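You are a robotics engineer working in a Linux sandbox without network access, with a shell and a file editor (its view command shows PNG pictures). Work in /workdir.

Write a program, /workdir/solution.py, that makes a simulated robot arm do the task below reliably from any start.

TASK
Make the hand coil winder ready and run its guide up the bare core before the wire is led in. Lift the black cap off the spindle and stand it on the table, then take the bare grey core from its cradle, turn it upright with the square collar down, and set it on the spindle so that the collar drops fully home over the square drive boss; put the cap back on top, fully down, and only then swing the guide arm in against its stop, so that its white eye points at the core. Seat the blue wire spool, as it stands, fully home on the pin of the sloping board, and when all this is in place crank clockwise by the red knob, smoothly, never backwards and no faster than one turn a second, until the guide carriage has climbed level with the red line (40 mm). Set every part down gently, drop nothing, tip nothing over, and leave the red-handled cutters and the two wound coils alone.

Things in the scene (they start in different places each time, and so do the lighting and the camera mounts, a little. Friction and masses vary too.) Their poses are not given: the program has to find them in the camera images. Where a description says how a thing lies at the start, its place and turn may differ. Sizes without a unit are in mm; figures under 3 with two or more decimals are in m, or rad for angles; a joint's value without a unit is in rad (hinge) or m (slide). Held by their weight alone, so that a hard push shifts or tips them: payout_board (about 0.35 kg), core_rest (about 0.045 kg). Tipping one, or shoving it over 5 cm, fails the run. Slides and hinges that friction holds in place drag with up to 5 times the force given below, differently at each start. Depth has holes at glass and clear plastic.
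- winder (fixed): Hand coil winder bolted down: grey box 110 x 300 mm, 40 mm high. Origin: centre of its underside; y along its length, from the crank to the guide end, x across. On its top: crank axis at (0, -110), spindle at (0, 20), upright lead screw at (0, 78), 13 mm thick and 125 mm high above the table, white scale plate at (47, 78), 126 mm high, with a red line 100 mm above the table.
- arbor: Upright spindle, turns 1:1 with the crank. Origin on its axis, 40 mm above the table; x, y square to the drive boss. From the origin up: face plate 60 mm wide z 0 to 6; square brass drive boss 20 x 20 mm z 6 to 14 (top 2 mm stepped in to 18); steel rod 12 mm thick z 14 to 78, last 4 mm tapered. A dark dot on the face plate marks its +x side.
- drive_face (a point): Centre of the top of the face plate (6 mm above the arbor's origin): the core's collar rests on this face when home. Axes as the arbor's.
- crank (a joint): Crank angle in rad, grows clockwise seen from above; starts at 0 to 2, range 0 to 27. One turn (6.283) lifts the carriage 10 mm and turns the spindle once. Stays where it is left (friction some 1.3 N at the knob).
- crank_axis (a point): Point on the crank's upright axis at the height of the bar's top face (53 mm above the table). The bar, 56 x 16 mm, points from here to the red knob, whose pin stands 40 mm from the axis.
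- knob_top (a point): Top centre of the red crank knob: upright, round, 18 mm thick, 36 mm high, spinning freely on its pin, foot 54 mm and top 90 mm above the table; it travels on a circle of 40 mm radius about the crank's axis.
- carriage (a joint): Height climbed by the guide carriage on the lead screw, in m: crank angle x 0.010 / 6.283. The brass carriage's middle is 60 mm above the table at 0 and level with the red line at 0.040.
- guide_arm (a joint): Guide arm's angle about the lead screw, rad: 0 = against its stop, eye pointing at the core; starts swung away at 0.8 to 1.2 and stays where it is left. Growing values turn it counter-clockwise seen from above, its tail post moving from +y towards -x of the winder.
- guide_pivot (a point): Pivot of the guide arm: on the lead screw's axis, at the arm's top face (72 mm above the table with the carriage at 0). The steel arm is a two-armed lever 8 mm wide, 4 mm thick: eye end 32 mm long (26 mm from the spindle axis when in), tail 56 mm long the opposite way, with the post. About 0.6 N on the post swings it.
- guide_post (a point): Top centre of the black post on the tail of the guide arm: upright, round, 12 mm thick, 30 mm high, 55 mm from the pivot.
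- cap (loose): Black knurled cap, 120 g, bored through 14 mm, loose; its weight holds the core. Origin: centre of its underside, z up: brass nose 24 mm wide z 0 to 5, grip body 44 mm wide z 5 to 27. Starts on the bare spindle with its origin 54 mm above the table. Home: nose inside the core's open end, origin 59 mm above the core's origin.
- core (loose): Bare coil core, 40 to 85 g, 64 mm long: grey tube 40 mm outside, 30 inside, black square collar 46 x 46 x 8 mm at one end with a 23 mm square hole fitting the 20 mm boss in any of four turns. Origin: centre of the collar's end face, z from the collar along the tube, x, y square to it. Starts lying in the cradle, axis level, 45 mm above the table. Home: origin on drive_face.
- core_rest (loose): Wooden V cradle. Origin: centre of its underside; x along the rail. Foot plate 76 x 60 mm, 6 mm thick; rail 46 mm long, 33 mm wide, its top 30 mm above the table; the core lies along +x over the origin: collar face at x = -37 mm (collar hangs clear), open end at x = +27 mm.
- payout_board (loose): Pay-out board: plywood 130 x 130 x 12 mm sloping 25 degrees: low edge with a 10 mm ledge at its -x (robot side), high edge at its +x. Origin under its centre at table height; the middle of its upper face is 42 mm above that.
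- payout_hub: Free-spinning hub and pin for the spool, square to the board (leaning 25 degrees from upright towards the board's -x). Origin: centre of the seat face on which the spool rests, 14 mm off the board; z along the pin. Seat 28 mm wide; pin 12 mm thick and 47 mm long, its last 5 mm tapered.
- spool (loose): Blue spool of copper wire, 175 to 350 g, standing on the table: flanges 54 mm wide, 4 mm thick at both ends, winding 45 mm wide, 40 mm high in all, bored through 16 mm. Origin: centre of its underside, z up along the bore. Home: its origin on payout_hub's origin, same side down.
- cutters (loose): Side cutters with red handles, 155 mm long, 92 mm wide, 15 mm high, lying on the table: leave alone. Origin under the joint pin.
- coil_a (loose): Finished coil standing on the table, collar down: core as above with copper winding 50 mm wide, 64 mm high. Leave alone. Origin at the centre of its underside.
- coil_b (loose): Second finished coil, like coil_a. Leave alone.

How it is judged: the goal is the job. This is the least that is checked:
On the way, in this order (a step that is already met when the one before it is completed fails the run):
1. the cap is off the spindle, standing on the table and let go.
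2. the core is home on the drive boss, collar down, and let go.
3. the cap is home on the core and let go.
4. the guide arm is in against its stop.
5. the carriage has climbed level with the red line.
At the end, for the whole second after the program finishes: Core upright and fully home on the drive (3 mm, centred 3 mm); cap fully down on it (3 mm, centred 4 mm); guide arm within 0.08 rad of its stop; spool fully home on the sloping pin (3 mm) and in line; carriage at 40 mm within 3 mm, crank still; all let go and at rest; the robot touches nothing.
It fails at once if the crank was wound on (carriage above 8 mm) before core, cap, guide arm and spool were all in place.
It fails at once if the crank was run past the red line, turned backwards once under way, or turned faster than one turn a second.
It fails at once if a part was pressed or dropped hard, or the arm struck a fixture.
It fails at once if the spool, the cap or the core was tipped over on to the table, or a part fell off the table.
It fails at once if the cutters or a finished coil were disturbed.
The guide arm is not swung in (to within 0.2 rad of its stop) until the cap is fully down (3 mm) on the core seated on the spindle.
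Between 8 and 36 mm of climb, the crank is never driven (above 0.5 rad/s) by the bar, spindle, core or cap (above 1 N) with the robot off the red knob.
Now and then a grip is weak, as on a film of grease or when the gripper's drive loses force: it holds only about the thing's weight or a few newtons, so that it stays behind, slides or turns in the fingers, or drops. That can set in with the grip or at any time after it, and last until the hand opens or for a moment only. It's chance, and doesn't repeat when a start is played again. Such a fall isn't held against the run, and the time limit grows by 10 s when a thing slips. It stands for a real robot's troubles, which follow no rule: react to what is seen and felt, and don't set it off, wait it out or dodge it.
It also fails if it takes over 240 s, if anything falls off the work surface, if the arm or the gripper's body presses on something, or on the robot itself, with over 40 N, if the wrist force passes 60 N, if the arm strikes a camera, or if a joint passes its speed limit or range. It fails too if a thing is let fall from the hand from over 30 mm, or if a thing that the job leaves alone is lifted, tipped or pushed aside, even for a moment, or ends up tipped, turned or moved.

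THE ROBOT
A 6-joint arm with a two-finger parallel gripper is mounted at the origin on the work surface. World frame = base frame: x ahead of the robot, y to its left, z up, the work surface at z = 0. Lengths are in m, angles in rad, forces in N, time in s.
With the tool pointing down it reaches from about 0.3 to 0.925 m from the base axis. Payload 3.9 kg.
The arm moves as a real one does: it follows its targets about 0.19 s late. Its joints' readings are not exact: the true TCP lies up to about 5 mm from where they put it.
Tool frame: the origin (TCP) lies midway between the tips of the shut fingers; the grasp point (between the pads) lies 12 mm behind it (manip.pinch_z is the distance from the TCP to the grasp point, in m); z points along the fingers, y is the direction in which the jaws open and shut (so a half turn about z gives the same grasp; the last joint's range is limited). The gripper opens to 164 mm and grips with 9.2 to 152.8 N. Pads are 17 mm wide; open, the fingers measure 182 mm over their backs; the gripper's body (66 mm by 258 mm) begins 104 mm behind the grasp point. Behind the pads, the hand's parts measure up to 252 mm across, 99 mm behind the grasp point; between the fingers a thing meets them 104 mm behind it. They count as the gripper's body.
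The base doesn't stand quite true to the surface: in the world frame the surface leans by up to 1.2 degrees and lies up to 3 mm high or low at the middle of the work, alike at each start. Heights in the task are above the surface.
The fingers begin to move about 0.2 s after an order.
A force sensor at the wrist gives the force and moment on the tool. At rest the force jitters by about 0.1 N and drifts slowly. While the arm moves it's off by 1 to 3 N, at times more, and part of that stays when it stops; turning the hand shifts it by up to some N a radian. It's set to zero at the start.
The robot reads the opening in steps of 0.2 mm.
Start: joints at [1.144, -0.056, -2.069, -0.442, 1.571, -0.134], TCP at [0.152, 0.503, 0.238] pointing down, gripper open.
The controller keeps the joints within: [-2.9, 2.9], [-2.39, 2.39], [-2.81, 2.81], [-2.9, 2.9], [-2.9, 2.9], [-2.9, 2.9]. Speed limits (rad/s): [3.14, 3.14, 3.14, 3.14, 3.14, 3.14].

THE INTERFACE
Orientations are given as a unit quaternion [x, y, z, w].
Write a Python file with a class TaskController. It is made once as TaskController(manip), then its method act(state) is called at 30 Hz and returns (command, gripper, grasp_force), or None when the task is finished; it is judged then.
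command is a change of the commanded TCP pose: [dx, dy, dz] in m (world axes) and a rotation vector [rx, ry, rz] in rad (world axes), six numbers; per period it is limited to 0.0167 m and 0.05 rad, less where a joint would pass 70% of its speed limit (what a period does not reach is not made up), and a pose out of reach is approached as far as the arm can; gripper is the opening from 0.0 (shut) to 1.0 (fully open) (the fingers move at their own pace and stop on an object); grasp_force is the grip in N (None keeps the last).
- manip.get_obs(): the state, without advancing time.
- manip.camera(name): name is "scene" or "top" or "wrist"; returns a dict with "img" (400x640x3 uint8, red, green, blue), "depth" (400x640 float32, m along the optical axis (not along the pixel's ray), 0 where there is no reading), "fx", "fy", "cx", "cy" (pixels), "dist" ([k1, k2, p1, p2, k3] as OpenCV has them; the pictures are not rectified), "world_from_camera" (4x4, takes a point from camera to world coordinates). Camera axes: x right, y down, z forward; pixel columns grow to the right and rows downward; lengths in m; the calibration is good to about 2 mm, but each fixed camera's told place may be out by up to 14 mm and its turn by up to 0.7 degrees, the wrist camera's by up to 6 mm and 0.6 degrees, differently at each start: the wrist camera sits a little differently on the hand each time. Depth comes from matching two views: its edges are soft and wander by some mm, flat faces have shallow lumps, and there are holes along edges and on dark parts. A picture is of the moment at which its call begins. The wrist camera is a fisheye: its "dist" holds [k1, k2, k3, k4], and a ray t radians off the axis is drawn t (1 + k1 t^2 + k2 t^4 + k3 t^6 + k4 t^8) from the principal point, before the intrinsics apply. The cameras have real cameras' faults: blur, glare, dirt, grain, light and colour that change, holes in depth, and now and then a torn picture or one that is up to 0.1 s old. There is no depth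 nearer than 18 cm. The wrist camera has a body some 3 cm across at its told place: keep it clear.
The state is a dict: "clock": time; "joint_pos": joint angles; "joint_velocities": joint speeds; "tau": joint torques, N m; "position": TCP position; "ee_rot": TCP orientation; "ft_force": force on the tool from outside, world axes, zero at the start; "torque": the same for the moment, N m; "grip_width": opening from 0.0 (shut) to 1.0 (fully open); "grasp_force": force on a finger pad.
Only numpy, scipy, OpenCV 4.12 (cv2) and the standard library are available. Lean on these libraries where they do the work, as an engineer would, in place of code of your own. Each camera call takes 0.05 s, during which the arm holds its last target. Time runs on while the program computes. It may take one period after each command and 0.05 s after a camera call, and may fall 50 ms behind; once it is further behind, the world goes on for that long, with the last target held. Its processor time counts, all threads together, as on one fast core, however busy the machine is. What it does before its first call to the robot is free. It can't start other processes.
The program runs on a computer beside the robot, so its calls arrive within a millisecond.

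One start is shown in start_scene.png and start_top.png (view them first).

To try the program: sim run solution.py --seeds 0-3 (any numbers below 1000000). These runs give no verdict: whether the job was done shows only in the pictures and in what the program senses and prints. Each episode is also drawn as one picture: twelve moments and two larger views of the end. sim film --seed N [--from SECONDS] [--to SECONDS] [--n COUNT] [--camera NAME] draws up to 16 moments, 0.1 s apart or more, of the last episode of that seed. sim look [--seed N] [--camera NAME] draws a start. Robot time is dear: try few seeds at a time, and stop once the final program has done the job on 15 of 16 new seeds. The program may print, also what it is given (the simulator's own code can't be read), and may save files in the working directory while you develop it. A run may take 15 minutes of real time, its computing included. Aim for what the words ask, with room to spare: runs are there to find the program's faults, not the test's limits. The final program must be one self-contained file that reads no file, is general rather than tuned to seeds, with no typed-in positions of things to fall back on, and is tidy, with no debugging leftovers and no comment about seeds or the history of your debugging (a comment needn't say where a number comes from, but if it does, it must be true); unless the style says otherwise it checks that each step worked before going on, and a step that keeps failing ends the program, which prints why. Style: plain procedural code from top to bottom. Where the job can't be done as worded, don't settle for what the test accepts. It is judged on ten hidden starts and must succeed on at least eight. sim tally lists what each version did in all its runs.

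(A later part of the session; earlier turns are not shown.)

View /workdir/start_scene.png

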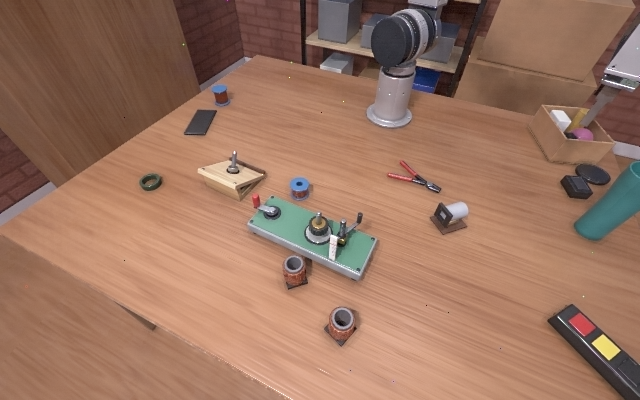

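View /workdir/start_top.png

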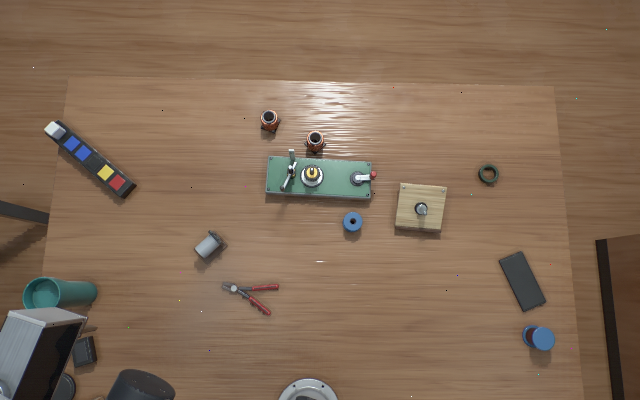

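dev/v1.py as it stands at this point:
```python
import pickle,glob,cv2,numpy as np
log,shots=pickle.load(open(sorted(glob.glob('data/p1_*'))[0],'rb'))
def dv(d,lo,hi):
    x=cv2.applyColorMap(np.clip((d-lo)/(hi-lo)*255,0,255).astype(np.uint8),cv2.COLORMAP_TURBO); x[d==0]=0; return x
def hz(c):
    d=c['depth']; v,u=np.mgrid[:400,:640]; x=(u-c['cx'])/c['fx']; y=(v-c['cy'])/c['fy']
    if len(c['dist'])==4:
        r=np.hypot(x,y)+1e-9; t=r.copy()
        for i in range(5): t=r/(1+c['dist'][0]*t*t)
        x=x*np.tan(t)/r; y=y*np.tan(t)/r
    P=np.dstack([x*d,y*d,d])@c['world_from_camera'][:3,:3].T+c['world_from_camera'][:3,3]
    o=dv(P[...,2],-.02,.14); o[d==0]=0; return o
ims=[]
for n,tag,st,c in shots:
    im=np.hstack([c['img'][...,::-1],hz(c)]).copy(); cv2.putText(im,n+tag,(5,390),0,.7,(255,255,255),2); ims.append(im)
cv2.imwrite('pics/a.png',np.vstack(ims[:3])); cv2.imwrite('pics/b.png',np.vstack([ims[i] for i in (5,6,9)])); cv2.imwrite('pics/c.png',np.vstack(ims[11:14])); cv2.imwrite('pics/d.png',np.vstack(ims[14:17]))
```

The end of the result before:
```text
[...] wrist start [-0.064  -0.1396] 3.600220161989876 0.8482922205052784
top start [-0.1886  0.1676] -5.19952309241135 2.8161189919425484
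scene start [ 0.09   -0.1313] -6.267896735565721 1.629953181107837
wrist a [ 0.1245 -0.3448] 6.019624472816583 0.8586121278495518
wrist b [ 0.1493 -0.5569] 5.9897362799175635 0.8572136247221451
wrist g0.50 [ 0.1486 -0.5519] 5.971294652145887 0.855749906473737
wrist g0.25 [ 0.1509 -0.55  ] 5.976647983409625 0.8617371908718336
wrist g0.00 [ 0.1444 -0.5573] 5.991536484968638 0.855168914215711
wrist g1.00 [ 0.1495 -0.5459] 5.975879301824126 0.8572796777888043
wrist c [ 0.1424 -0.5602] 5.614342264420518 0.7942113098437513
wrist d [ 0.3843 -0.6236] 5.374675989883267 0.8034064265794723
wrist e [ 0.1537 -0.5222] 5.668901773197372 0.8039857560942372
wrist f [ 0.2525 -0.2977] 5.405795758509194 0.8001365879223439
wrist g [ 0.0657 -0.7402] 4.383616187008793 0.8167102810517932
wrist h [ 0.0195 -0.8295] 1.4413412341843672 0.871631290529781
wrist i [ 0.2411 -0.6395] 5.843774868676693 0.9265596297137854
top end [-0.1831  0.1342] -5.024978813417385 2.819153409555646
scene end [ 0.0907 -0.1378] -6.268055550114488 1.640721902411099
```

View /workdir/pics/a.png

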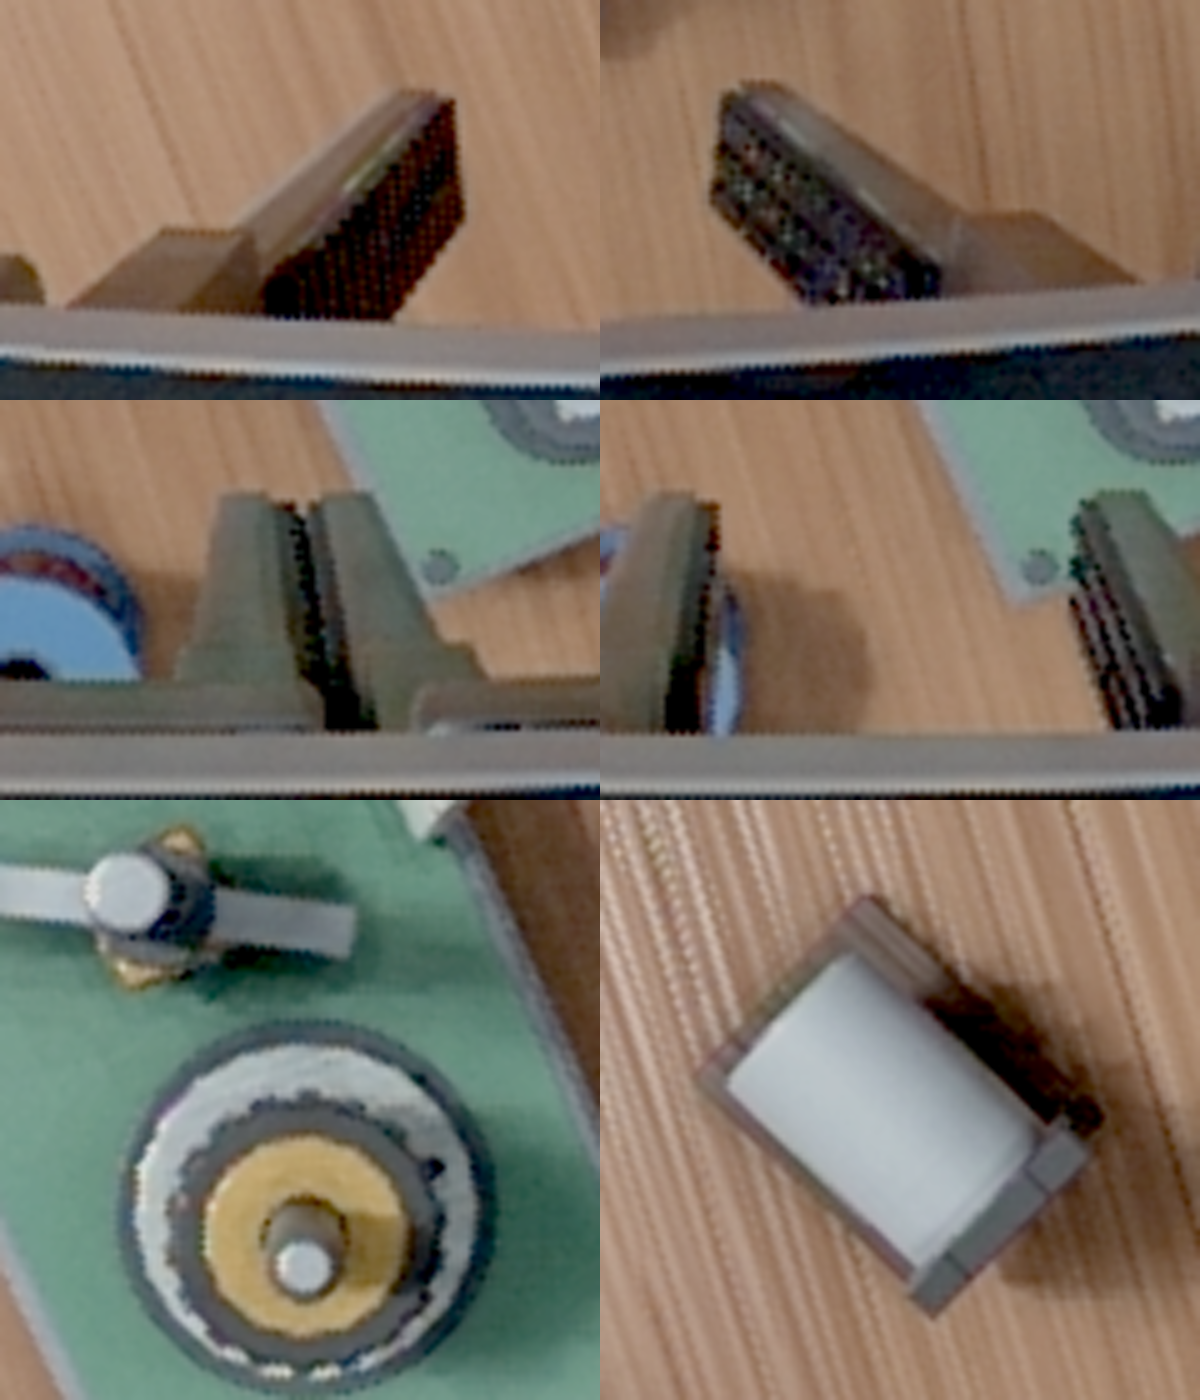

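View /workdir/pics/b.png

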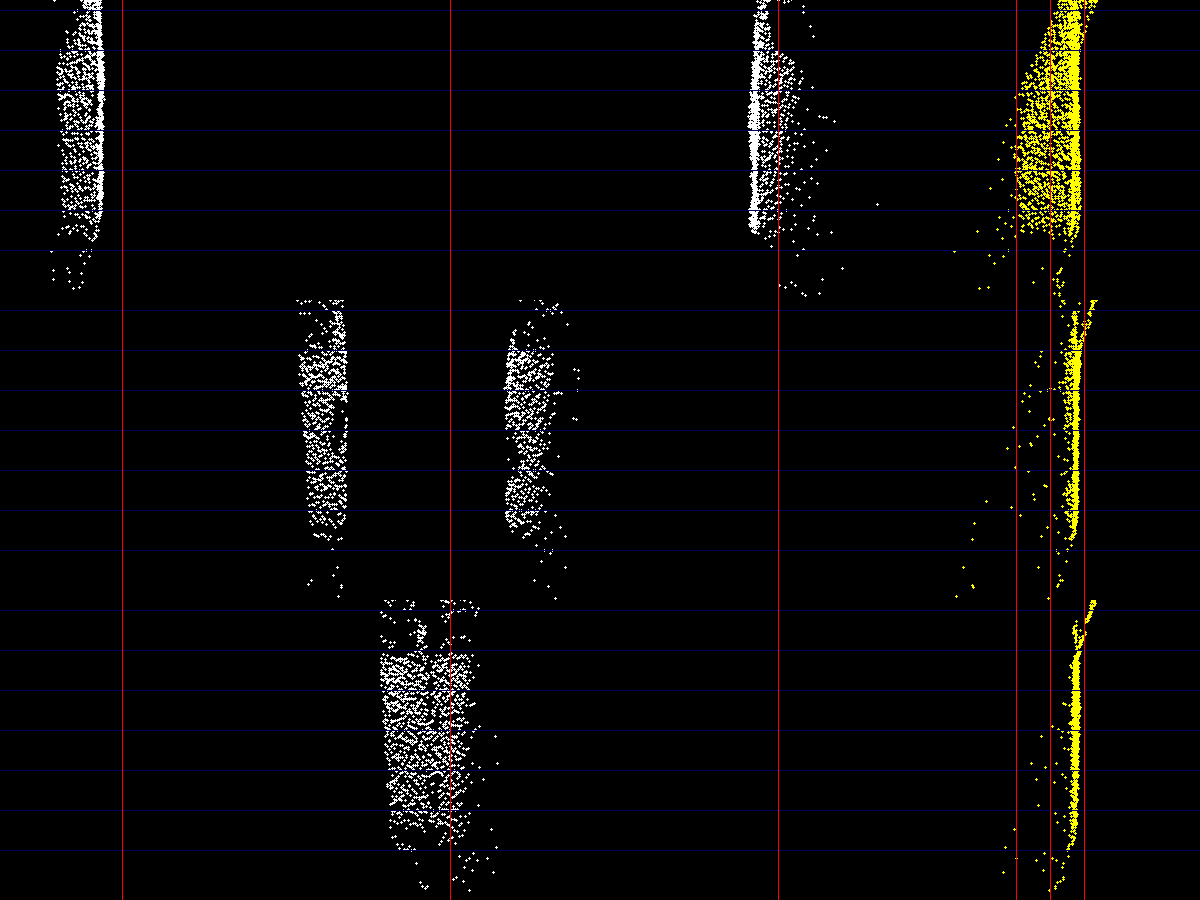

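```bash
cd /workdir; cat >> dev/kin.py <<'EOF'
EOF
sed -i 's/,880)/)/; s/^for i in range(0,len(log),12).*//' dev/kin.py; cat >> dev/kin.py <<'EOF'
np.set_printoptions(precision=7); print(x); np.set_printoptions(precision=3)
# FIR from command increments to position increments
dp=np.diff(p,axis=0); dc=np.array([l[1][:3] for l in log])[:-1]; N=16
A=np.vstack([np.array([[dc[i-k,a] for k in range(N)] for i in range(N,len(dp))]) for a in range(3)]); b=np.concatenate([dp[N:,a] for a in range(3)])
D=np.diff(np.eye(N),2,axis=0)*2e-4
h=np.linalg.lstsq(np.vstack([A,D]),np.r_[b,np.zeros(N-2)],rcond=None)[0]; print(h,h.sum())
qd=np.array([l[0]['joint_velocities'] for l in log]); sp=np.linalg.norm(qd,axis=1); v=np.r_[0,np.linalg.norm(dp,axis=1)*30]
dF=np.linalg.norm(np.diff(F,axis=0),axis=1)/6**.5; dM=np.linalg.norm(np.diff(M,axis=0),axis=1)/6**.5
for lo,hi in [(0,.003),(.003,.01),(.01,.03),(.03,.1),(.1,.3),(.3,1),(1,3)]:
    m=(sp[1:]>=lo)&(sp[1:]<hi); print(lo,hi,m.sum(),v[1:][m].mean(),dF[m].mean(),dM[m].mean())
for i in range(335,385): print('%.2f'%t[i],p[i]*1000,pc[i,2]*1000,F[i],M[i])
EOF
python3 dev/kin.py
```

```text
[-0.7988 -0.1936 -2.3459 -1.0534  1.5708 -2.8962] [ 1.1438  0.2385 -1.9126 -0.0224  2.2265  0.2438]
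[(np.float64(1.875775585363498e-30), (1, -1, 1, 1), array([ 0.2735,  0.423 ,  0.3556,  0.0702,  0.2226, -0.3053])), (np.float64(0.03834325571704567), (1, -1, -1, 1), array([ 0.0361,  0.5285,  0.9229,  0.076 , -0.2462, -0.1884])), (np.float64(0.08546603355490257), (1, -1, 1, -1), array([-0.1545,  0.4134,  0.348 ,  0.0786,  0.2333, -0.135 ]))]
[[ 0.1338 -0.991   0.    ]
 [ 0.     -0.     -1.    ]
 [ 0.991   0.1338  0.    ]] -0.13419864093382317
[[ 0.9782  0.2078  0.    ]
 [ 0.     -0.     -1.    ]
 [-0.2078  0.9782 -0.    ]] -1.7801085777242773
[[ 0.8769  0.4806  0.    ]
 [ 0.     -0.     -1.    ]
 [-0.4806  0.8769 -0.    ]] -2.0721356194224105
[[-0.2307 -0.973  -0.    ]
 [ 0.      0.     -1.    ]
 [ 0.973  -0.2307  0.    ]] 0.23277840563888338
[ 0.27352  0.42298  0.35559  0.07023  0.22265 -0.30529]
[ 0.014 -0.006  0.074  0.16   0.226  0.194  0.111  0.056  0.04   0.04   0.026  0.017  0.022  0.011 -0.055  0.068] 0.9982396043005771
0 0.003 198 0.00022369467656279093 0.04366534811211753 0.003038760368322752
0.003 0.01 51 0.0013325693392853548 0.06677653091546322 0.0032127429257463092
0.01 0.03 43 0.0034998879633620452 0.09558749368313622 0.0053442494812355
0.03 0.1 52 0.011696684018960814 0.17893955135801687 0.006106509366998152
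0.1 0.3 77 0.035465947360753716 0.28201201456728564 0.005879374561188572
0.3 1 342 0.10434738307599543 0.4181580005305702 0.005342785759106773
1 3 72 0.14651085459057855 0.5230578338449896 0.009647810725037419
11.67 [580.161   0.398 250.595] 250.0 [-0.125  0.229 -0.036] [-0.017 -0.006  0.007]
11.70 [580.162   0.397 250.596] 250.0 [-0.139  0.22   0.058] [-0.019 -0.008  0.005]
11.73 [580.162   0.398 250.593] 250.0 [-0.131  0.275  0.006] [-0.02  -0.009 -0.001]
11.77 [580.161   0.401 250.595] 249.1015625 [-0.11   0.255  0.111] [-0.014 -0.008  0.003]
11.85 [580.163   0.398 250.596] 246.5625 [-0.119  0.227  0.116] [-0.019 -0.012  0.   ]
11.88 [580.162   0.399 250.591] 242.6171875 [-0.276  0.317  0.249] [-0.024  0.005  0.007]
11.92 [580.168   0.396 250.509] 237.5 [-0.392  0.407  0.401] [-0.011  0.022  0.007]
11.95 [580.391   0.367 250.303] 231.4453125 [ 0.059 -0.022  1.386] [-0.027  0.012 -0.001]
11.98 [580.801   0.322 249.582] 224.6875 [ 0.47  -0.673  2.048] [-0.025 -0.023  0.001]
12.02 [581.116   0.283 247.886] 217.4609375 [ 1.635 -0.564  2.082] [-0.027 -0.025 -0.002]
12.05 [581.256   0.267 245.054] 210.00000000000003 [ 1.087 -0.003  2.188] [-0.022 -0.015  0.   ]
12.08 [581.264   0.264 241.159] 202.5390625 [0.802 0.434 0.22 ] [-0.018  0.003  0.007]
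12.12 [581.25    0.266 236.421] 195.3125 [0.567 0.861 0.604] [-0.018  0.008  0.002]
12.15 [581.255   0.265 230.981] 188.5546875 [0.332 0.342 0.632] [-0.016 -0.005 -0.004]
12.18 [581.27    0.263 224.981] 182.5 [-0.197  0.519  1.843] [-0.02  -0.009 -0.001]
12.22 [581.274   0.262 218.58 ] 177.38281250000003 [0.831 0.31  1.855] [-0.016 -0.007  0.004]
12.25 [581.241   0.263 211.95 ] 173.43750000000003 [-0.231  0.82   0.315] [-0.019 -0.017 -0.003]
12.28 [581.175   0.274 205.306] 170.8984375 [ 0.231 -0.065 -0.944] [-0.019 -0.017 -0.   ]
12.32 [581.067   0.287 198.862] 170.0 [ 0.421 -0.597 -1.636] [-0.029 -0.005  0.004]
12.35 [580.913   0.304 192.836] 170.0 [ 1.05  -0.12  -1.986] [-0.02  -0.016  0.006]
12.38 [580.724   0.328 187.462] 170.0 [ 0.622 -0.105 -2.243] [-0.02  -0.011 -0.004]
12.42 [580.514   0.352 182.947] 170.0 [-0.458 -0.344 -0.796] [-0.014 -0.012 -0.005]
12.45 [580.339   0.377 179.415] 170.0 [ 0.22   0.311 -1.508] [-0.017  0.003 -0.005]
12.48 [580.247   0.387 176.819] 170.0 [-0.645  0.448 -1.325] [-0.014 -0.004  0.001]
12.52 [580.255   0.386 175.025] 170.0 [-0.471  0.325  0.098] [-0.014 -0.003 -0.001]
12.55 [580.315   0.375 173.812] 170.0 [ 0.465  0.192 -0.108] [-0.015 -0.01   0.001]
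12.58 [580.39    0.368 173.002] 170.0 [ 0.301  0.496 -0.41 ] [-0.02  -0.016  0.004]
12.62 [580.447   0.361 172.445] 170.0 [0.25  0.293 0.036] [-0.018 -0.013 -0.005]
12.65 [580.482   0.358 172.061] 170.0 [0.103 0.33  0.281] [-0.018 -0.015  0.   ]
12.68 [580.493   0.357 171.78 ] 170.0 [-0.072  0.269  0.329] [-0.016 -0.014  0.004]
12.72 [580.487   0.357 171.57 ] 170.0 [-0.228  0.028  0.424] [-0.006 -0.006 -0.002]
12.75 [580.474   0.359 171.41 ] 170.0 [-0.274  0.026  0.354] [-0.017 -0.009  0.004]
12.78 [580.449   0.362 171.279] 170.0 [-0.234  0.164  0.234] [-0.016 -0.007  0.003]
12.82 [580.425   0.364 171.178] 170.0 [0.023 0.229 0.139] [-0.016 -0.007  0.002]
12.85 [580.396   0.367 171.088] 170.0 [0.05  0.297 0.168] [-0.016 -0.01  -0.001]
12.88 [580.372   0.373 171.018] 170.0 [0.063 0.182 0.155] [-0.017 -0.006  0.005]
12.92 [580.347   0.375 170.957] 170.0 [0.096 0.232 0.282] [-0.014 -0.006  0.   ]
12.95 [580.324   0.376 170.903] 170.00624031609485 [0.056 0.296 0.321] [-0.016 -0.01   0.001]
13.03 [580.275   0.383 170.798] 170.02471773984885 [0.037 0.141 0.26 ] [-0.016 -0.012  0.004]
13.07 [580.262   0.384 170.767] 170.05506698446618 [0.049 0.116 0.188] [-0.02  -0.004  0.003]
13.10 [580.251   0.384 170.739] 170.0969227631511 [-0.003  0.21   0.147] [-0.022  0.001 -0.005]
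13.13 [580.25    0.384 170.714] 170.14991978910777 [0.122 0.243 0.466] [-0.021 -0.012 -0.004]
13.17 [580.242   0.386 170.669] 170.2136927755404 [-0.008  0.327  0.461] [-0.021 -0.009  0.001]
13.20 [580.228   0.389 170.599] 170.2878764356532 [-0.147  0.112  0.531] [-0.021 -0.011 -0.002]
13.23 [580.214   0.39  170.5  ] 170.37210548265043 [0.508 0.178 0.336] [-0.017 -0.006 -0.004]
13.27 [580.186   0.392 170.359] 170.46601462973618 [0.569 0.648 0.22 ] [-0.022 -0.014 -0.01 ]
13.30 [580.163   0.426 170.19 ] 170.56923859011474 [ 0.129  0.416 -0.001] [-0.039  0.035 -0.013]
13.33 [580.289   0.562 170.126] 170.68141207699028 [ 0.311  0.151 -0.368] [-0.033  0.032 -0.012]
13.37 [580.597   0.768 170.223] 170.80216980356704 [0.075 0.288 0.283] [-0.034  0.004 -0.016]
13.40 [580.963   1.043 170.37 ] 170.9311464830492 [ 0.067 -0.313 -0.006] [-0.023 -0.006 -0.016]
```

```bash
cd /workdir; cat > dev/p_geom.py <<'EOF'
"""Sets up the hand coil winder and cranks its guide up to the red line.

The top camera finds the parts roughly, the wrist camera fits shape models to them, and every
contact is made under force control.  The steps are generators that yield one arm command per
control period.  Poses are 4x4 matrices in the world frame; units are m, rad, N and s.
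"""
from types import SimpleNamespace

import cv2
import numpy as np
from scipy.spatial.transform import Rotation

cv2.setNumThreads(1)

MM = 0.001
DT = 1 / 30
X, Y, Z = np.eye(3)

bot = SimpleNamespace()     # the robot's handle, latest state, commanded pose and calibration


class StepFailed(Exception):
    """A step cannot be completed; the message says why."""


# ---------------------------------------------------------------- poses and kinematics

def shift(x=0.0, y=0.0, z=0.0):
    pose = np.eye(4)
    pose[:3, 3] = x, y, z
    return pose


def turn(rotvec):
    pose = np.eye(4)
    pose[:3, :3] = Rotation.from_rotvec(rotvec).as_matrix()
    return pose


def unit(v):
    return v / np.maximum(np.linalg.norm(v, axis=-1, keepdims=True), 1e-12)


def frame(origin, z_axis, x_hint):
    """The pose with this origin and z axis whose x axis lies nearest to x_hint."""
    z_axis = unit(z_axis)
    y_axis = unit(np.cross(z_axis, x_hint))
    pose = shift(*origin)
    pose[:3, :3] = np.column_stack([np.cross(y_axis, z_axis), y_axis, z_axis])
    return pose


def inv(pose):
    return np.linalg.inv(pose)


def apply(pose, points):
    return points @ pose[:3, :3].T + pose[:3, 3]


def rotvec_between(start, goal):
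    return Rotation.from_matrix(goal[:3, :3] @ start[:3, :3].T).as_rotvec()


def distance(a, b):
    return np.linalg.norm(a[:3, 3] - b[:3, 3])


def angle_between(u, v):
    return np.arccos(np.clip(u @ v, -1, 1))


def yaw_in(base, pose):
    """Heading of pose's x axis about base's z axis."""
    x, y, _ = base[:3, :3].T @ pose[:3, 0]
    return np.arctan2(y, x)


def wrap(angle, period=2 * np.pi):
    return (angle + period / 2) % period - period / 2


# Link lengths, fitted to the joint and TCP readings.
SHOULDER, UPPER_ARM, FOREARM, SIDE_STEP, WRIST, HAND = 0.27352, 0.42298, 0.35559, 0.07023, 0.22265, 0.30529
JOINT_RANGE = np.array([2.9, 2.39, 2.81, 2.9, 2.9, 2.9]) - 0.08
FLANGE = np.array([[0, -1, 0, 0], [0, 0, -1, 0], [1, 0, 0, 0], [0, 0, 0, 1.0]])


def hand_attitude(q):
    return turn(Z * q[0]) @ turn(Y * (q[1] - q[2] + q[3])) @ turn(Z * q[4]) @ FLANGE @ turn(Z * q[5])


def joints_for(tool):
    """Elbow-up joint angles for a tool pose, or None if it is out of reach."""
    wrist = tool[:3, 3] - HAND * tool[:3, 2]
    span = np.hypot(wrist[0], wrist[1])
    if span < 2 * SIDE_STEP:
        return None
    q1 = np.arctan2(wrist[1], wrist[0]) - np.arcsin(SIDE_STEP / span)
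    along = turn(-Z * q1)[:3, :3] @ tool[:3, 2]
    q5, pitch = np.arccos(-along[1]), np.arctan2(-along[2], along[0])
    out = np.sqrt(span ** 2 - SIDE_STEP ** 2) - WRIST * np.sin(pitch)
    up = wrist[2] - SHOULDER - WRIST * np.cos(pitch)
    bend = (out ** 2 + up ** 2 - UPPER_ARM ** 2 - FOREARM ** 2) / (2 * UPPER_ARM * FOREARM)
    if abs(bend) > 0.98:
        return None
    q3 = -np.arccos(bend)
    q2 = np.arctan2(out, up) + np.arctan2(FOREARM * np.sin(q3), UPPER_ARM + FOREARM * bend)
    q = np.array([q1, q2, q3, pitch - q2 + q3, q5, 0.0])
    q[5] = yaw_in(hand_attitude(q), tool)
    return q if np.all(np.abs(q) < JOINT_RANGE) else None


# ---------------------------------------------------------------- shape models
# A model is a union of boxes and upright tubes, given in mm.  A solid's tint is its rough
# (blue - red) / (red + green + blue), which the search uses to tell like shapes apart.

GREY, BLUE, WOOD = 0.0, 0.3, -0.2


def box(width, length, z0, z1, x=0, y=0, tint=GREY):
    return SimpleNamespace(round=False, centre=np.array([x, y, (z0 + z1) / 2]) * MM, tint=tint,
                           half=np.array([width, length, z1 - z0]) * MM / 2)


def tube(width, z0, z1, x=0, y=0, bore=0, tint=GREY):
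    solid = box(width, width, z0, z1, x, y, tint)
    solid.round, solid.bore = True, bore * MM / 2
    return solid


def solid_distance(solid, points):
    local = np.abs(points - solid.centre)
    if solid.round:
        radius = np.hypot(local[..., 0], local[..., 1])
        a = radius - solid.half[0]
        b = solid.bore - radius if solid.bore else np.full_like(a, -1)
    else:
        a, b = local[..., 0] - solid.half[0], local[..., 1] - solid.half[1]
    c = local[..., 2] - solid.half[2]
    outside = np.sqrt(np.maximum(a, 0) ** 2 + np.maximum(b, 0) ** 2 + np.maximum(c, 0) ** 2)
    return outside + np.minimum(np.maximum(np.maximum(a, b), c), 0)


def surface_distance(solids, points):
    """Signed distance to the union of the solids, negative inside."""
    return np.min([solid_distance(solid, points) for solid in solids], axis=0)


def surface_normal(solids, points, distances):
    return unit(np.column_stack([surface_distance(solids, points + 1e-5 * axis) - distances
                                 for axis in (X, Y, Z)]))


def segment(start, end):
    """Points about 2 mm apart along a straight edge, each with its tangent."""
    count = int(np.clip(np.linalg.norm(end - start) / (2 * MM), 1, 30))
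    points = start + np.outer((np.arange(count) + 0.5) / count, end - start)
    return np.hstack([points, np.tile(unit(end - start), (count, 1))])


def ring(centre, radius):
    angles = np.linspace(0, 2 * np.pi, max(12, int(np.pi * radius / MM)), endpoint=False)
    radial = np.column_stack([np.cos(angles), np.sin(angles), 0 * angles])
    return np.hstack([centre + radius * radial, np.cross(Z, radial)])


def sharp_edges(solid):
    if solid.round:
        return [ring(solid.centre + side * solid.half[2] * Z, radius)
                for side in (-1, 1) for radius in (solid.half[0], solid.bore) if radius]
    corners = [np.array([a, b, c]) for a in (-1, 1) for b in (-1, 1) for c in (-1, 1)]
    return [segment(solid.centre + a * solid.half, solid.centre + b * solid.half)
            for a in corners for b in corners if np.all(b >= a) and np.sum(b > a) == 1]


def make_model(*solids, marks=()):
    """Samples the surface and the edges of the solids; marks are edges that are only painted on."""
    low = np.min([s.centre - s.half for s in solids], axis=0)
    high = np.max([s.centre + s.half for s in solids], axis=0)
    grid = np.stack(np.meshgrid(*[np.arange(a - 0.7 * MM, b + 2 * MM, 1.5 * MM)
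                                  for a, b in zip(low, high)]), -1).reshape(-1, 3)
    gaps = surface_distance(solids, grid)
    grid, gaps = grid[(gaps > 0.01 * MM) & (gaps < 1.51 * MM)], gaps[(gaps > 0.01 * MM) & (gaps < 1.51 * MM)]
    normals = surface_normal(solids, grid, gaps)
    skin = grid - gaps[:, None] * normals
    owner = np.argmin([solid_distance(s, skin) for s in solids], axis=0)
    return SimpleNamespace(solids=solids, low=low, high=high, skin=skin, normals=normals,
                           tints=np.array([s.tint for s in solids])[owner],
                           few=np.random.default_rng(0).permutation(len(skin))[:1500],
                           edges=np.vstack([e for s in solids for e in sharp_edges(s)] + list(marks)))


SPINDLE_AT = shift(0, 20 * MM, 40 * MM)         # the arbor's origin on the winder
CRANK_AT = shift(0, -110 * MM, 53 * MM)
GUIDE_AT = shift(0, 78 * MM, 72 * MM)
DRIVE_FACE, CAP_START, CAP_ON_CORE, ROD_TOP, PIN_TOP = 6 * MM, 14 * MM, 59 * MM, 78 * MM, 47 * MM
KNOB_RADIUS, POST_RADIUS, CLIMB_PER_RAD, RED_LINE = 40 * MM, 55 * MM, 10 * MM / (2 * np.pi), 40 * MM

WINDER = make_model(box(110, 300, 0, 40), tube(60, 40, 46, y=20), tube(12, 46, 114, y=20),
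                    tube(13, 40, 125, y=78))
ARBOR = make_model(tube(60, 0, 6), box(20, 20, 6, 12), box(18, 18, 12, 14), tube(12, 14, 74))
CRANK = make_model(box(56, 16, -5, 0, x=20), tube(18, 1, 37, x=40))
GUIDE = make_model(box(8, 88, -4, 0, y=12), tube(12, 0, 30, y=55))
CAP = make_model(tube(24, 0, 5, bore=14), tube(44, 5, 27, bore=14))
CORE = make_model(box(46, 46, 0, 8), tube(40, 8, 64, bore=30))
SPOOL = make_model(tube(54, 0, 4, bore=16, tint=BLUE), tube(45, 4, 36, bore=16, tint=WOOD),
                   tube(54, 36, 40, bore=16, tint=BLUE))
BOARD = make_model(box(130, 130, -26, -14, tint=WOOD), tube(28, -8, 0), tube(12, 0, 43))    # in the hub's frame

# How things rest, relative to the table point under their middle.
STANDING = np.eye(4)
IN_CRADLE = shift(-32 * MM, 0, 45 * MM) @ turn(Y * np.pi / 2)
SLOPING = shift(z=42 * MM) @ turn(-Y * np.radians(25)) @ shift(z=14 * MM)

EOF
cat > dev/p_vis.py <<'EOF'

# ---------------------------------------------------------------- vision

CELL = 2.5 * MM                                 # of the height maps
MAP_CORNER, MAP_SHAPE = np.array([0.15, -0.65]), (320, 520)


def pixel_rays(shot):
    """Each pixel's ray, scaled to a depth of 1."""
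    rows, cols = np.indices(shot["depth"].shape)
    x, y = (cols - shot["cx"]) / shot["fx"], (rows - shot["cy"]) / shot["fy"]
    if len(shot["dist"]) == 4:
        drawn = np.hypot(x, y) + 1e-9
        angle = drawn
        for _ in range(4):
            angle = drawn / np.polyval([*shot["dist"][::-1], 1], angle ** 2)
        x, y = x * np.tan(angle) / drawn, y * np.tan(angle) / drawn
    else:
        matrix = np.array([[shot["fx"], 0, shot["cx"]], [0, shot["fy"], shot["cy"]], [0, 0, 1]])
        pixels = np.dstack([cols, rows]).reshape(-1, 1, 2).astype(np.float32)
        x, y = cv2.undistortPoints(pixels, matrix, shot["dist"]).reshape(*rows.shape, 2).transpose(2, 0, 1)
    return np.dstack([x, y, np.ones_like(x)]).astype(np.float32)


def make_view(shot, name, tool=None, correction=np.eye(4)):
    """A picture with its point cloud; correction moves the told camera pose, in the tool frame."""
    if name not in bot.rays:
        bot.rays[name] = pixel_rays(shot)
    camera = shot["world_from_camera"]
    if tool is not None:
        camera = tool @ correction @ inv(tool) @ camera
    depth, square = shot["depth"], np.ones((3, 3), np.uint8)
    step = cv2.dilate(depth, square) - cv2.erode(np.where(depth > 0, depth, 9).astype(np.float32), square)
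    image = cv2.GaussianBlur(np.sqrt(shot["img"].astype(np.float32) / 255), (0, 0), 0.7)
    return SimpleNamespace(shot=shot, camera=camera, tool=tool, depth=depth, image=image,
                           points=cv2.transform(bot.rays[name] * depth[..., None], camera[:3]),
                           firm=(depth > 0) & (step < 0.025 * depth),
                           clear=cv2.blur((depth > 0).astype(np.float32), (7, 7)) > 0.4)


def project(view, points):
    """Column, row and depth of world points in a wrist picture."""
    shot, local = view.shot, apply(inv(view.camera), points)
    off_axis = np.hypot(local[..., 0], local[..., 1]) + 1e-9
    angle = np.arctan2(off_axis, local[..., 2])
    scale = angle * np.polyval([*shot["dist"][::-1], 1], angle ** 2) / off_axis
    return (shot["cx"] + shot["fx"] * scale * local[..., 0],
            shot["cy"] + shot["fy"] * scale * local[..., 1], local[..., 2])


def pixel_values(picture, cols, rows):
    """Nearest-pixel lookup that gives 0 outside the picture."""
    cols, rows = np.rint(cols).astype(int), np.rint(rows).astype(int)
    inside = (cols >= 0) & (cols < picture.shape[1]) & (rows >= 0) & (rows < picture.shape[0])
    return picture[rows * inside, cols * inside] * inside


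def table_in(view):
    """The table plane as this view sees it, as a pose under the robot's base."""
    points = view.points[::4, ::4][view.firm[::4, ::4]].astype(float)
    points = points[(np.abs(points[:, 2]) < 0.04) & (np.hypot(points[:, 0], points[:, 1]) < 1.0)]
    if len(points) < 300:
        raise StepFailed("the camera does not see the table")
    terms = np.column_stack([points[:, :2], np.ones(len(points))])
    plane = np.array([0, 0, np.median(points[:, 2])])
    for band in (12, 6, 4, 3, 2.5):
        near = np.abs(points[:, 2] - terms @ plane) < band * MM
        plane = np.linalg.lstsq(terms[near], points[near, 2], rcond=None)[0]
    return frame(Z * plane[2], np.array([-plane[0], -plane[1], 1]), X)


def rasterise(points, tints, corner, shape):
    """Height and tint of the highest point in each cell, and which cells hold any point."""
    cells = np.rint((points[:, :2] - corner) / CELL).astype(int)
    keep = np.flatnonzero(np.all((cells >= 0) & (cells < shape), axis=1))
    keep = keep[np.argsort(points[keep, 2])]
    layers = np.zeros((*shape, 3), np.float32)
    layers[cells[keep, 0], cells[keep, 1]] = np.column_stack([points[keep, 2], tints[keep], np.ones(len(keep))])
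    return layers


def height_map(view):
    table = table_in(view)
    red, green, blue = (view.image[view.firm] ** 2).T
    layers = rasterise(apply(inv(table), view.points[view.firm]), (blue - red) / (red + green + blue + 0.1),
                       MAP_CORNER, MAP_SHAPE)
    near = cv2.blur(layers, (3, 3))
    gaps = (layers[..., 2] == 0) & (near[..., 2] > 0.4)
    layers[gaps] = near[gaps] / near[gaps][:, 2:]
    return SimpleNamespace(table=table, height=layers[..., 0], tint=layers[..., 1], known=layers[..., 2])


def search(ground, model, rest, turns, near=None, within=0.0):
    """Matches a resting model against a height map.  Returns its pose and a misfit (0 is perfect,
    1 is as bad as bare table).  The search covers the whole map unless near is given."""
    skin = apply(rest, model.skin)
    half = int(np.hypot(skin[:, 0], skin[:, 1]).max() / CELL) + 7
    size = 2 * half + 1
    shape = rasterise(skin, model.tints - WOOD, np.full(2, -half * CELL), (size, size))
    shape[..., 2] = cv2.dilate(shape[..., 2], cv2.getStructuringElement(cv2.MORPH_ELLIPSE, (11, 11)))
    shape[..., 0] = cv2.GaussianBlur(shape[..., 0], (0, 0), 0.8)
    tint_worth = 0.08                           # m of height that one unit of tint counts for
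    height, tint = np.minimum(ground.height, 0.15), (ground.tint - WOOD) * tint_worth
    bare = np.sum(shape[..., 0] ** 2 + (shape[..., 1] * tint_worth) ** 2)
    unknown_cost = 0.4 * bare / shape[..., 2].sum()
    scene = np.dstack([np.where(ground.known, height ** 2 + tint ** 2, unknown_cost),
                       height * ground.known, tint * ground.known, ground.known]).astype(np.float32)
    scene = cv2.copyMakeBorder(scene, half, half, half, half, cv2.BORDER_CONSTANT, value=(unknown_cost, 0, 0, 0))
    first = np.zeros(2, int)
    if near is not None:
        middle = np.rint((apply(inv(ground.table), near)[:2] - MAP_CORNER) / CELL).astype(int)
        middle = np.clip(middle, 0, np.array(MAP_SHAPE) - 1)
        first, last = np.maximum(middle - int(within / CELL), 0), middle + int(within / CELL) + size
        scene = scene[first[0]:last[0], first[1]:last[1]]
    matches = []
    for yaw in turns:
        turned = cv2.warpAffine(shape, cv2.getRotationMatrix2D((half, half), np.degrees(yaw), 1), (size, size))
        h, t, mask = turned[..., 0], turned[..., 1] * tint_worth, turned[..., 2]
        cost = cv2.matchTemplate(scene, np.dstack([mask, -2 * h, -2 * t, h ** 2 + t ** 2]), cv2.TM_CCORR)
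        least, _, (col, row), _ = cv2.minMaxLoc(cost)
        matches.append((least / bare, yaw, row, col))
    misfit, yaw, row, col = min(matches)
    return ground.table @ shift(*(MAP_CORNER + (first + (row, col)) * CELL)) @ turn(Z * yaw) @ rest, misfit


def support(view, model, pose, tolerance=2.5 * MM):
    """Shares of the model's near side that the depth picture confirms and that it sees through."""
    points, normals = apply(pose, model.skin[model.few]), model.normals[model.few] @ pose[:3, :3].T
    facing = np.sum(unit(view.camera[:3, 3] - points) * normals, axis=1) > 0.35
    cols, rows, depth = project(view, points[facing])
    seen = pixel_values(view.depth, cols, rows)
    return np.mean(np.abs(seen - depth) < tolerance), np.mean(seen > depth + 2 * tolerance)


def likeliest(view, model, poses, tolerance=2.5 * MM):
    return max(poses, key=lambda pose: np.subtract(*support(view, model, pose, tolerance)))


def is_there(view, model, pose):
    confirmed, refuted = support(view, model, pose)
    return confirmed > 0.12 and refuted < 0.25 * confirmed


def visible_edges(view, model, pose):
    """Points on the model's visible edges and outlines, each with the direction across the edge."""
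    eye = apply(inv(pose), view.camera[:3, 3])
    edges = [model.edges]
    for solid in model.solids:
        if solid.round:
            side = unit(np.cross(Z, eye - solid.centre)) * solid.half[0]
            edges += [segment(solid.centre + s - solid.half * Z, solid.centre + s + solid.half * Z)
                      for s in (side, -side)]
    points, tangents = np.hsplit(np.vstack(edges), 2)
    sight = unit(eye - points)
    across = np.cross(sight, tangents)
    probes = points[:, None] + sight[:, None] * np.geomspace(MM, 80 * MM, 12)[:, None]
    cols, rows, depth = project(view, apply(pose, points))
    seen = pixel_values(view.depth, cols, rows)
    keep = ((surface_distance(model.solids, probes).min(axis=1) > -0.2 * MM)
            & (np.linalg.norm(across, axis=1) > 0.4) & pixel_values(view.clear, cols, rows)
            & ((seen == 0) | (seen > depth - 8 * MM)))
    return points[keep], unit(across[keep])


def edge_offsets(view, points, across, reach):
    """How far across each world edge point the nearest clear colour edge lies, and how clear it is."""
    offsets = np.arange(-reach - 0.4 * MM, reach + 0.5 * MM, 0.2 * MM)
    cols, rows, _ = project(view, points[:, None] + across[:, None] * offsets[:, None])
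    profile = cv2.remap(view.image, cols.astype(np.float32), rows.astype(np.float32), cv2.INTER_CUBIC)
    contrast, offsets = np.linalg.norm(profile[:, 4:] - profile[:, :-4], axis=2), offsets[2:-2]
    peaks = np.zeros_like(contrast)
    peaks[:, 1:-1] = contrast[:, 1:-1] * ((contrast[:, 1:-1] >= contrast[:, 2:])
                                          & (contrast[:, 1:-1] >= contrast[:, :-2]))
    best = np.argmax(peaks * np.exp(-(offsets / reach) ** 2), axis=1)
    return offsets[best], np.minimum(peaks[np.arange(len(best)), best] / 0.12, 1) ** 2


def refine(view, model, pose, free=(0, 1, 2, 3, 4, 5), ignore=None):
    """Fits a model to a wrist picture's depth and colour edges by reweighted least squares.
    free lists the shifts (0-2) and turns (3-5), in the model's axes, that may change;
    ignore is a function that picks out world points belonging to something else."""
    local = cv2.transform(view.points, inv(pose)[:3])
    cloud = view.points[view.firm & (cv2.inRange(local, model.low - 12 * MM, model.high + 12 * MM) > 0)]
    cloud = cloud[::len(cloud) // 2500 + 1].astype(float)
    if ignore is not None:
        cloud = cloud[~ignore(cloud)]
    free = list(free)
    for scale in np.array([4, 3, 2, 1.5, 1.2, 1, 1, 0.8, 0.8, 0.8]) * MM:
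        points = apply(inv(pose), cloud)
        errors = surface_distance(model.solids, points)
        directions = surface_normal(model.solids, points, errors)
        weights = np.full(len(points), 0.2)     # neighbouring depth errors are not independent
        on_edge, across = visible_edges(view, model, pose)
        if len(on_edge):
            offsets, clarity = edge_offsets(view, apply(pose, on_edge), across @ pose[:3, :3].T, 2 * scale)
            points, directions = np.vstack([points, on_edge]), np.vstack([directions, across])
            errors, weights = np.r_[errors, offsets], np.r_[weights, clarity]
        weights = weights * np.maximum(1 - (errors / (2.5 * scale)) ** 2, 0) ** 2
        jacobian = np.hstack([directions, np.cross(points, directions)])[:, free]
        damping = np.diag(np.array([1, 1, 1, 5e-4, 5e-4, 5e-4])[free])
        change = np.zeros(6)
        change[free] = np.linalg.solve(jacobian.T * weights @ jacobian + damping, jacobian.T @ (weights * errors))
        pose = pose @ shift(*change[:3]) @ turn(change[3:])
    return pose


LEVEL = (0, 1, 2, 5)        # the freedoms of a thing that stays upright

EOF
cat > dev/viz.py <<'EOF'
import numpy as np, cv2
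def overlay(S,view,items,size=420,pad=14):
    pts=[]
    for model,pose in items:
        e,_=S.visible_edges(view,model,pose); c,r,_=S.project(view,S.apply(pose,e)); pts.append(np.c_[c,r])
    c,r,_=S.project(view,S.apply(items[0][1],items[0][0].skin[items[0][0].few]))
    w=max(np.ptp(c),np.ptp(r))+2*pad; k=size/w; x0=(c.min()+c.max()-w)/2; y0=(r.min()+r.max()-w)/2
    im=(255*(view.shot['img'][...,::-1]/255.)**.6).astype(np.uint8)
    im=cv2.warpAffine(im,np.array([[k,0,-k*x0],[0,k,-k*y0]]),(size,size),flags=cv2.INTER_CUBIC)
    for i,p in enumerate(pts):
        for x,y in p: cv2.circle(im,(int((x-x0)*k*8),int((y-y0)*k*8)),8,[(0,0,255),(0,255,255),(255,0,255),(0,255,0)][i%4],-1,cv2.LINE_AA,3)
    return im
def sheet(ims,n,path):
    ims=list(ims)
    while len(ims)%n: ims.append(np.zeros_like(ims[0]))
    cv2.imwrite(path,np.vstack([np.hstack(ims[i:i+n]) for i in range(0,len(ims),n)]))
EOF
cat > dev/t1.py <<'EOF'
import sys,pickle,glob,time,types; sys.path.insert(0,'dev')
import numpy as np, viz
S=types.ModuleType('S'); t=time.time(); exec(open('dev/p_geom.py').read()+open('dev/p_vis.py').read(),S.__dict__); print(time.time()-t)
globals().update({k:v for k,v in S.__dict__.items() if k[0]!='_'})
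np.set_printoptions(precision=2,suppress=True,linewidth=160)
bot.rays={}
log,shots=pickle.load(open(sorted(glob.glob('data/p1_*'))[0],'rb'))
def tool(st):
    T=shift(*st['position']); T[:3,:3]=Rotation.from_quat(st['ee_rot']).as_matrix(); return T
for n,tag,st,c in shots[5:]: assert np.allclose(joints_for(tool(st)) if abs(st['joint_pos'][5])<2.8 else st['joint_pos'],st['joint_pos'],atol=1e-3)
g=height_map(make_view(shots[0][3],'top'))
full=lambda n:np.arange(n)*2*np.pi/n
P={}
for nm,m,rest,turns in [('w',WINDER,STANDING,full(60)),('c',CORE,IN_CRADLE,full(24)),('s',SPOOL,STANDING,[0]),('b',BOARD,SLOPING,full(24))]:
    t=time.time(); p,mis=search(g,m,rest,turns); P[nm]=(m,rest,p); print(nm,p[:3,3]*1000,np.degrees(yaw_in(np.eye(4),p@inv(rest))),mis,time.time()-t)
ims=[]
for nm,idx in [('w',[6,11,12,13,14]),('c',[5,17]),('s',[12,16]),('b',[15,16])]:
    m,rest,p0=P[nm]
    for i in idx:
        t=time.time(); v=make_view(shots[i][3],'wrist',tool(shots[i][2]),shift(.0023,.0055,.0035)); g=height_map(v); t1=time.time()
        b=p0@inv(rest); p,mis=search(g,m,rest,yaw_in(np.eye(4),b)+np.radians(np.arange(-15,16,3)),b[:3,3],.045); t2=time.time()
        q=refine(v,m,p,LEVEL if nm in 'ws' else range(6)); t3=time.time()
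        print(nm,i,p[:3,3]*1000,'%.2f'%mis,q[:3,3]*1000,np.degrees(yaw_in(np.eye(4),q@inv(rest))).round(2),(inv(g.table)@q)[2]*[1,1,1,1000],np.array(support(v,m,q)),np.array([t1-t,t2-t1,t3-t2]))
        it=[(m,q)]
        if nm=='w':
            cap=refine(v,CAP,q@SPINDLE_AT@shift(z=CAP_START),(0,1,2)); cr=refine(v,CRANK,likeliest(v,CRANK,[q@CRANK_AT@turn(Z*a) for a in full(60)]),LEVEL); gd=refine(v,GUIDE,likeliest(v,GUIDE,[q@GUIDE_AT@turn(Z*a) for a in np.arange(-.1,1.4,.04)]),LEVEL)
            for o,mm in((cap,CAP),(cr,CRANK),(gd,GUIDE)): print('    ',(inv(q)@o)[:3,3]*1000,'%.3f'%yaw_in(q,o),np.array(support(v,mm,o)))
            it+=[(CAP,cap),(CRANK,cr),(GUIDE,gd)]
            if i==12: cv2.imwrite('pics/b.png',viz.overlay(S,v,it,1400))
        ims.append(viz.overlay(S,v,it))
viz.sheet(ims,4,'pics/a.png')
EOF
python3 dev/t1.py
```

View /workdir/pics/a.png

View /workdir/pics/b.png

```text
3.487799882888794
Traceback (most recent call last):
  File "/workdir/dev/t1.py", line 15, in <module>
    t=time.time(); p,mis=search(g,m,rest,turns); P[nm]=(m,rest,p); print(nm,p[:3,3]*1000,np.degrees(yaw_in(np.eye(4),p@inv(rest))),mis,time.time()-t)
                         ~~~~~~^^^^^^^^^^^^^^^^
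  File "<string>", line 323, in search
cv2.error: OpenCV(4.12.0) :-1: error: (-5:Bad argument) in function 'copyMakeBorder'
> Overload resolution failed:
>  - Scalar value for argument 'value' is not numeric
>  - Scalar value for argument 'value' is not numeric
```

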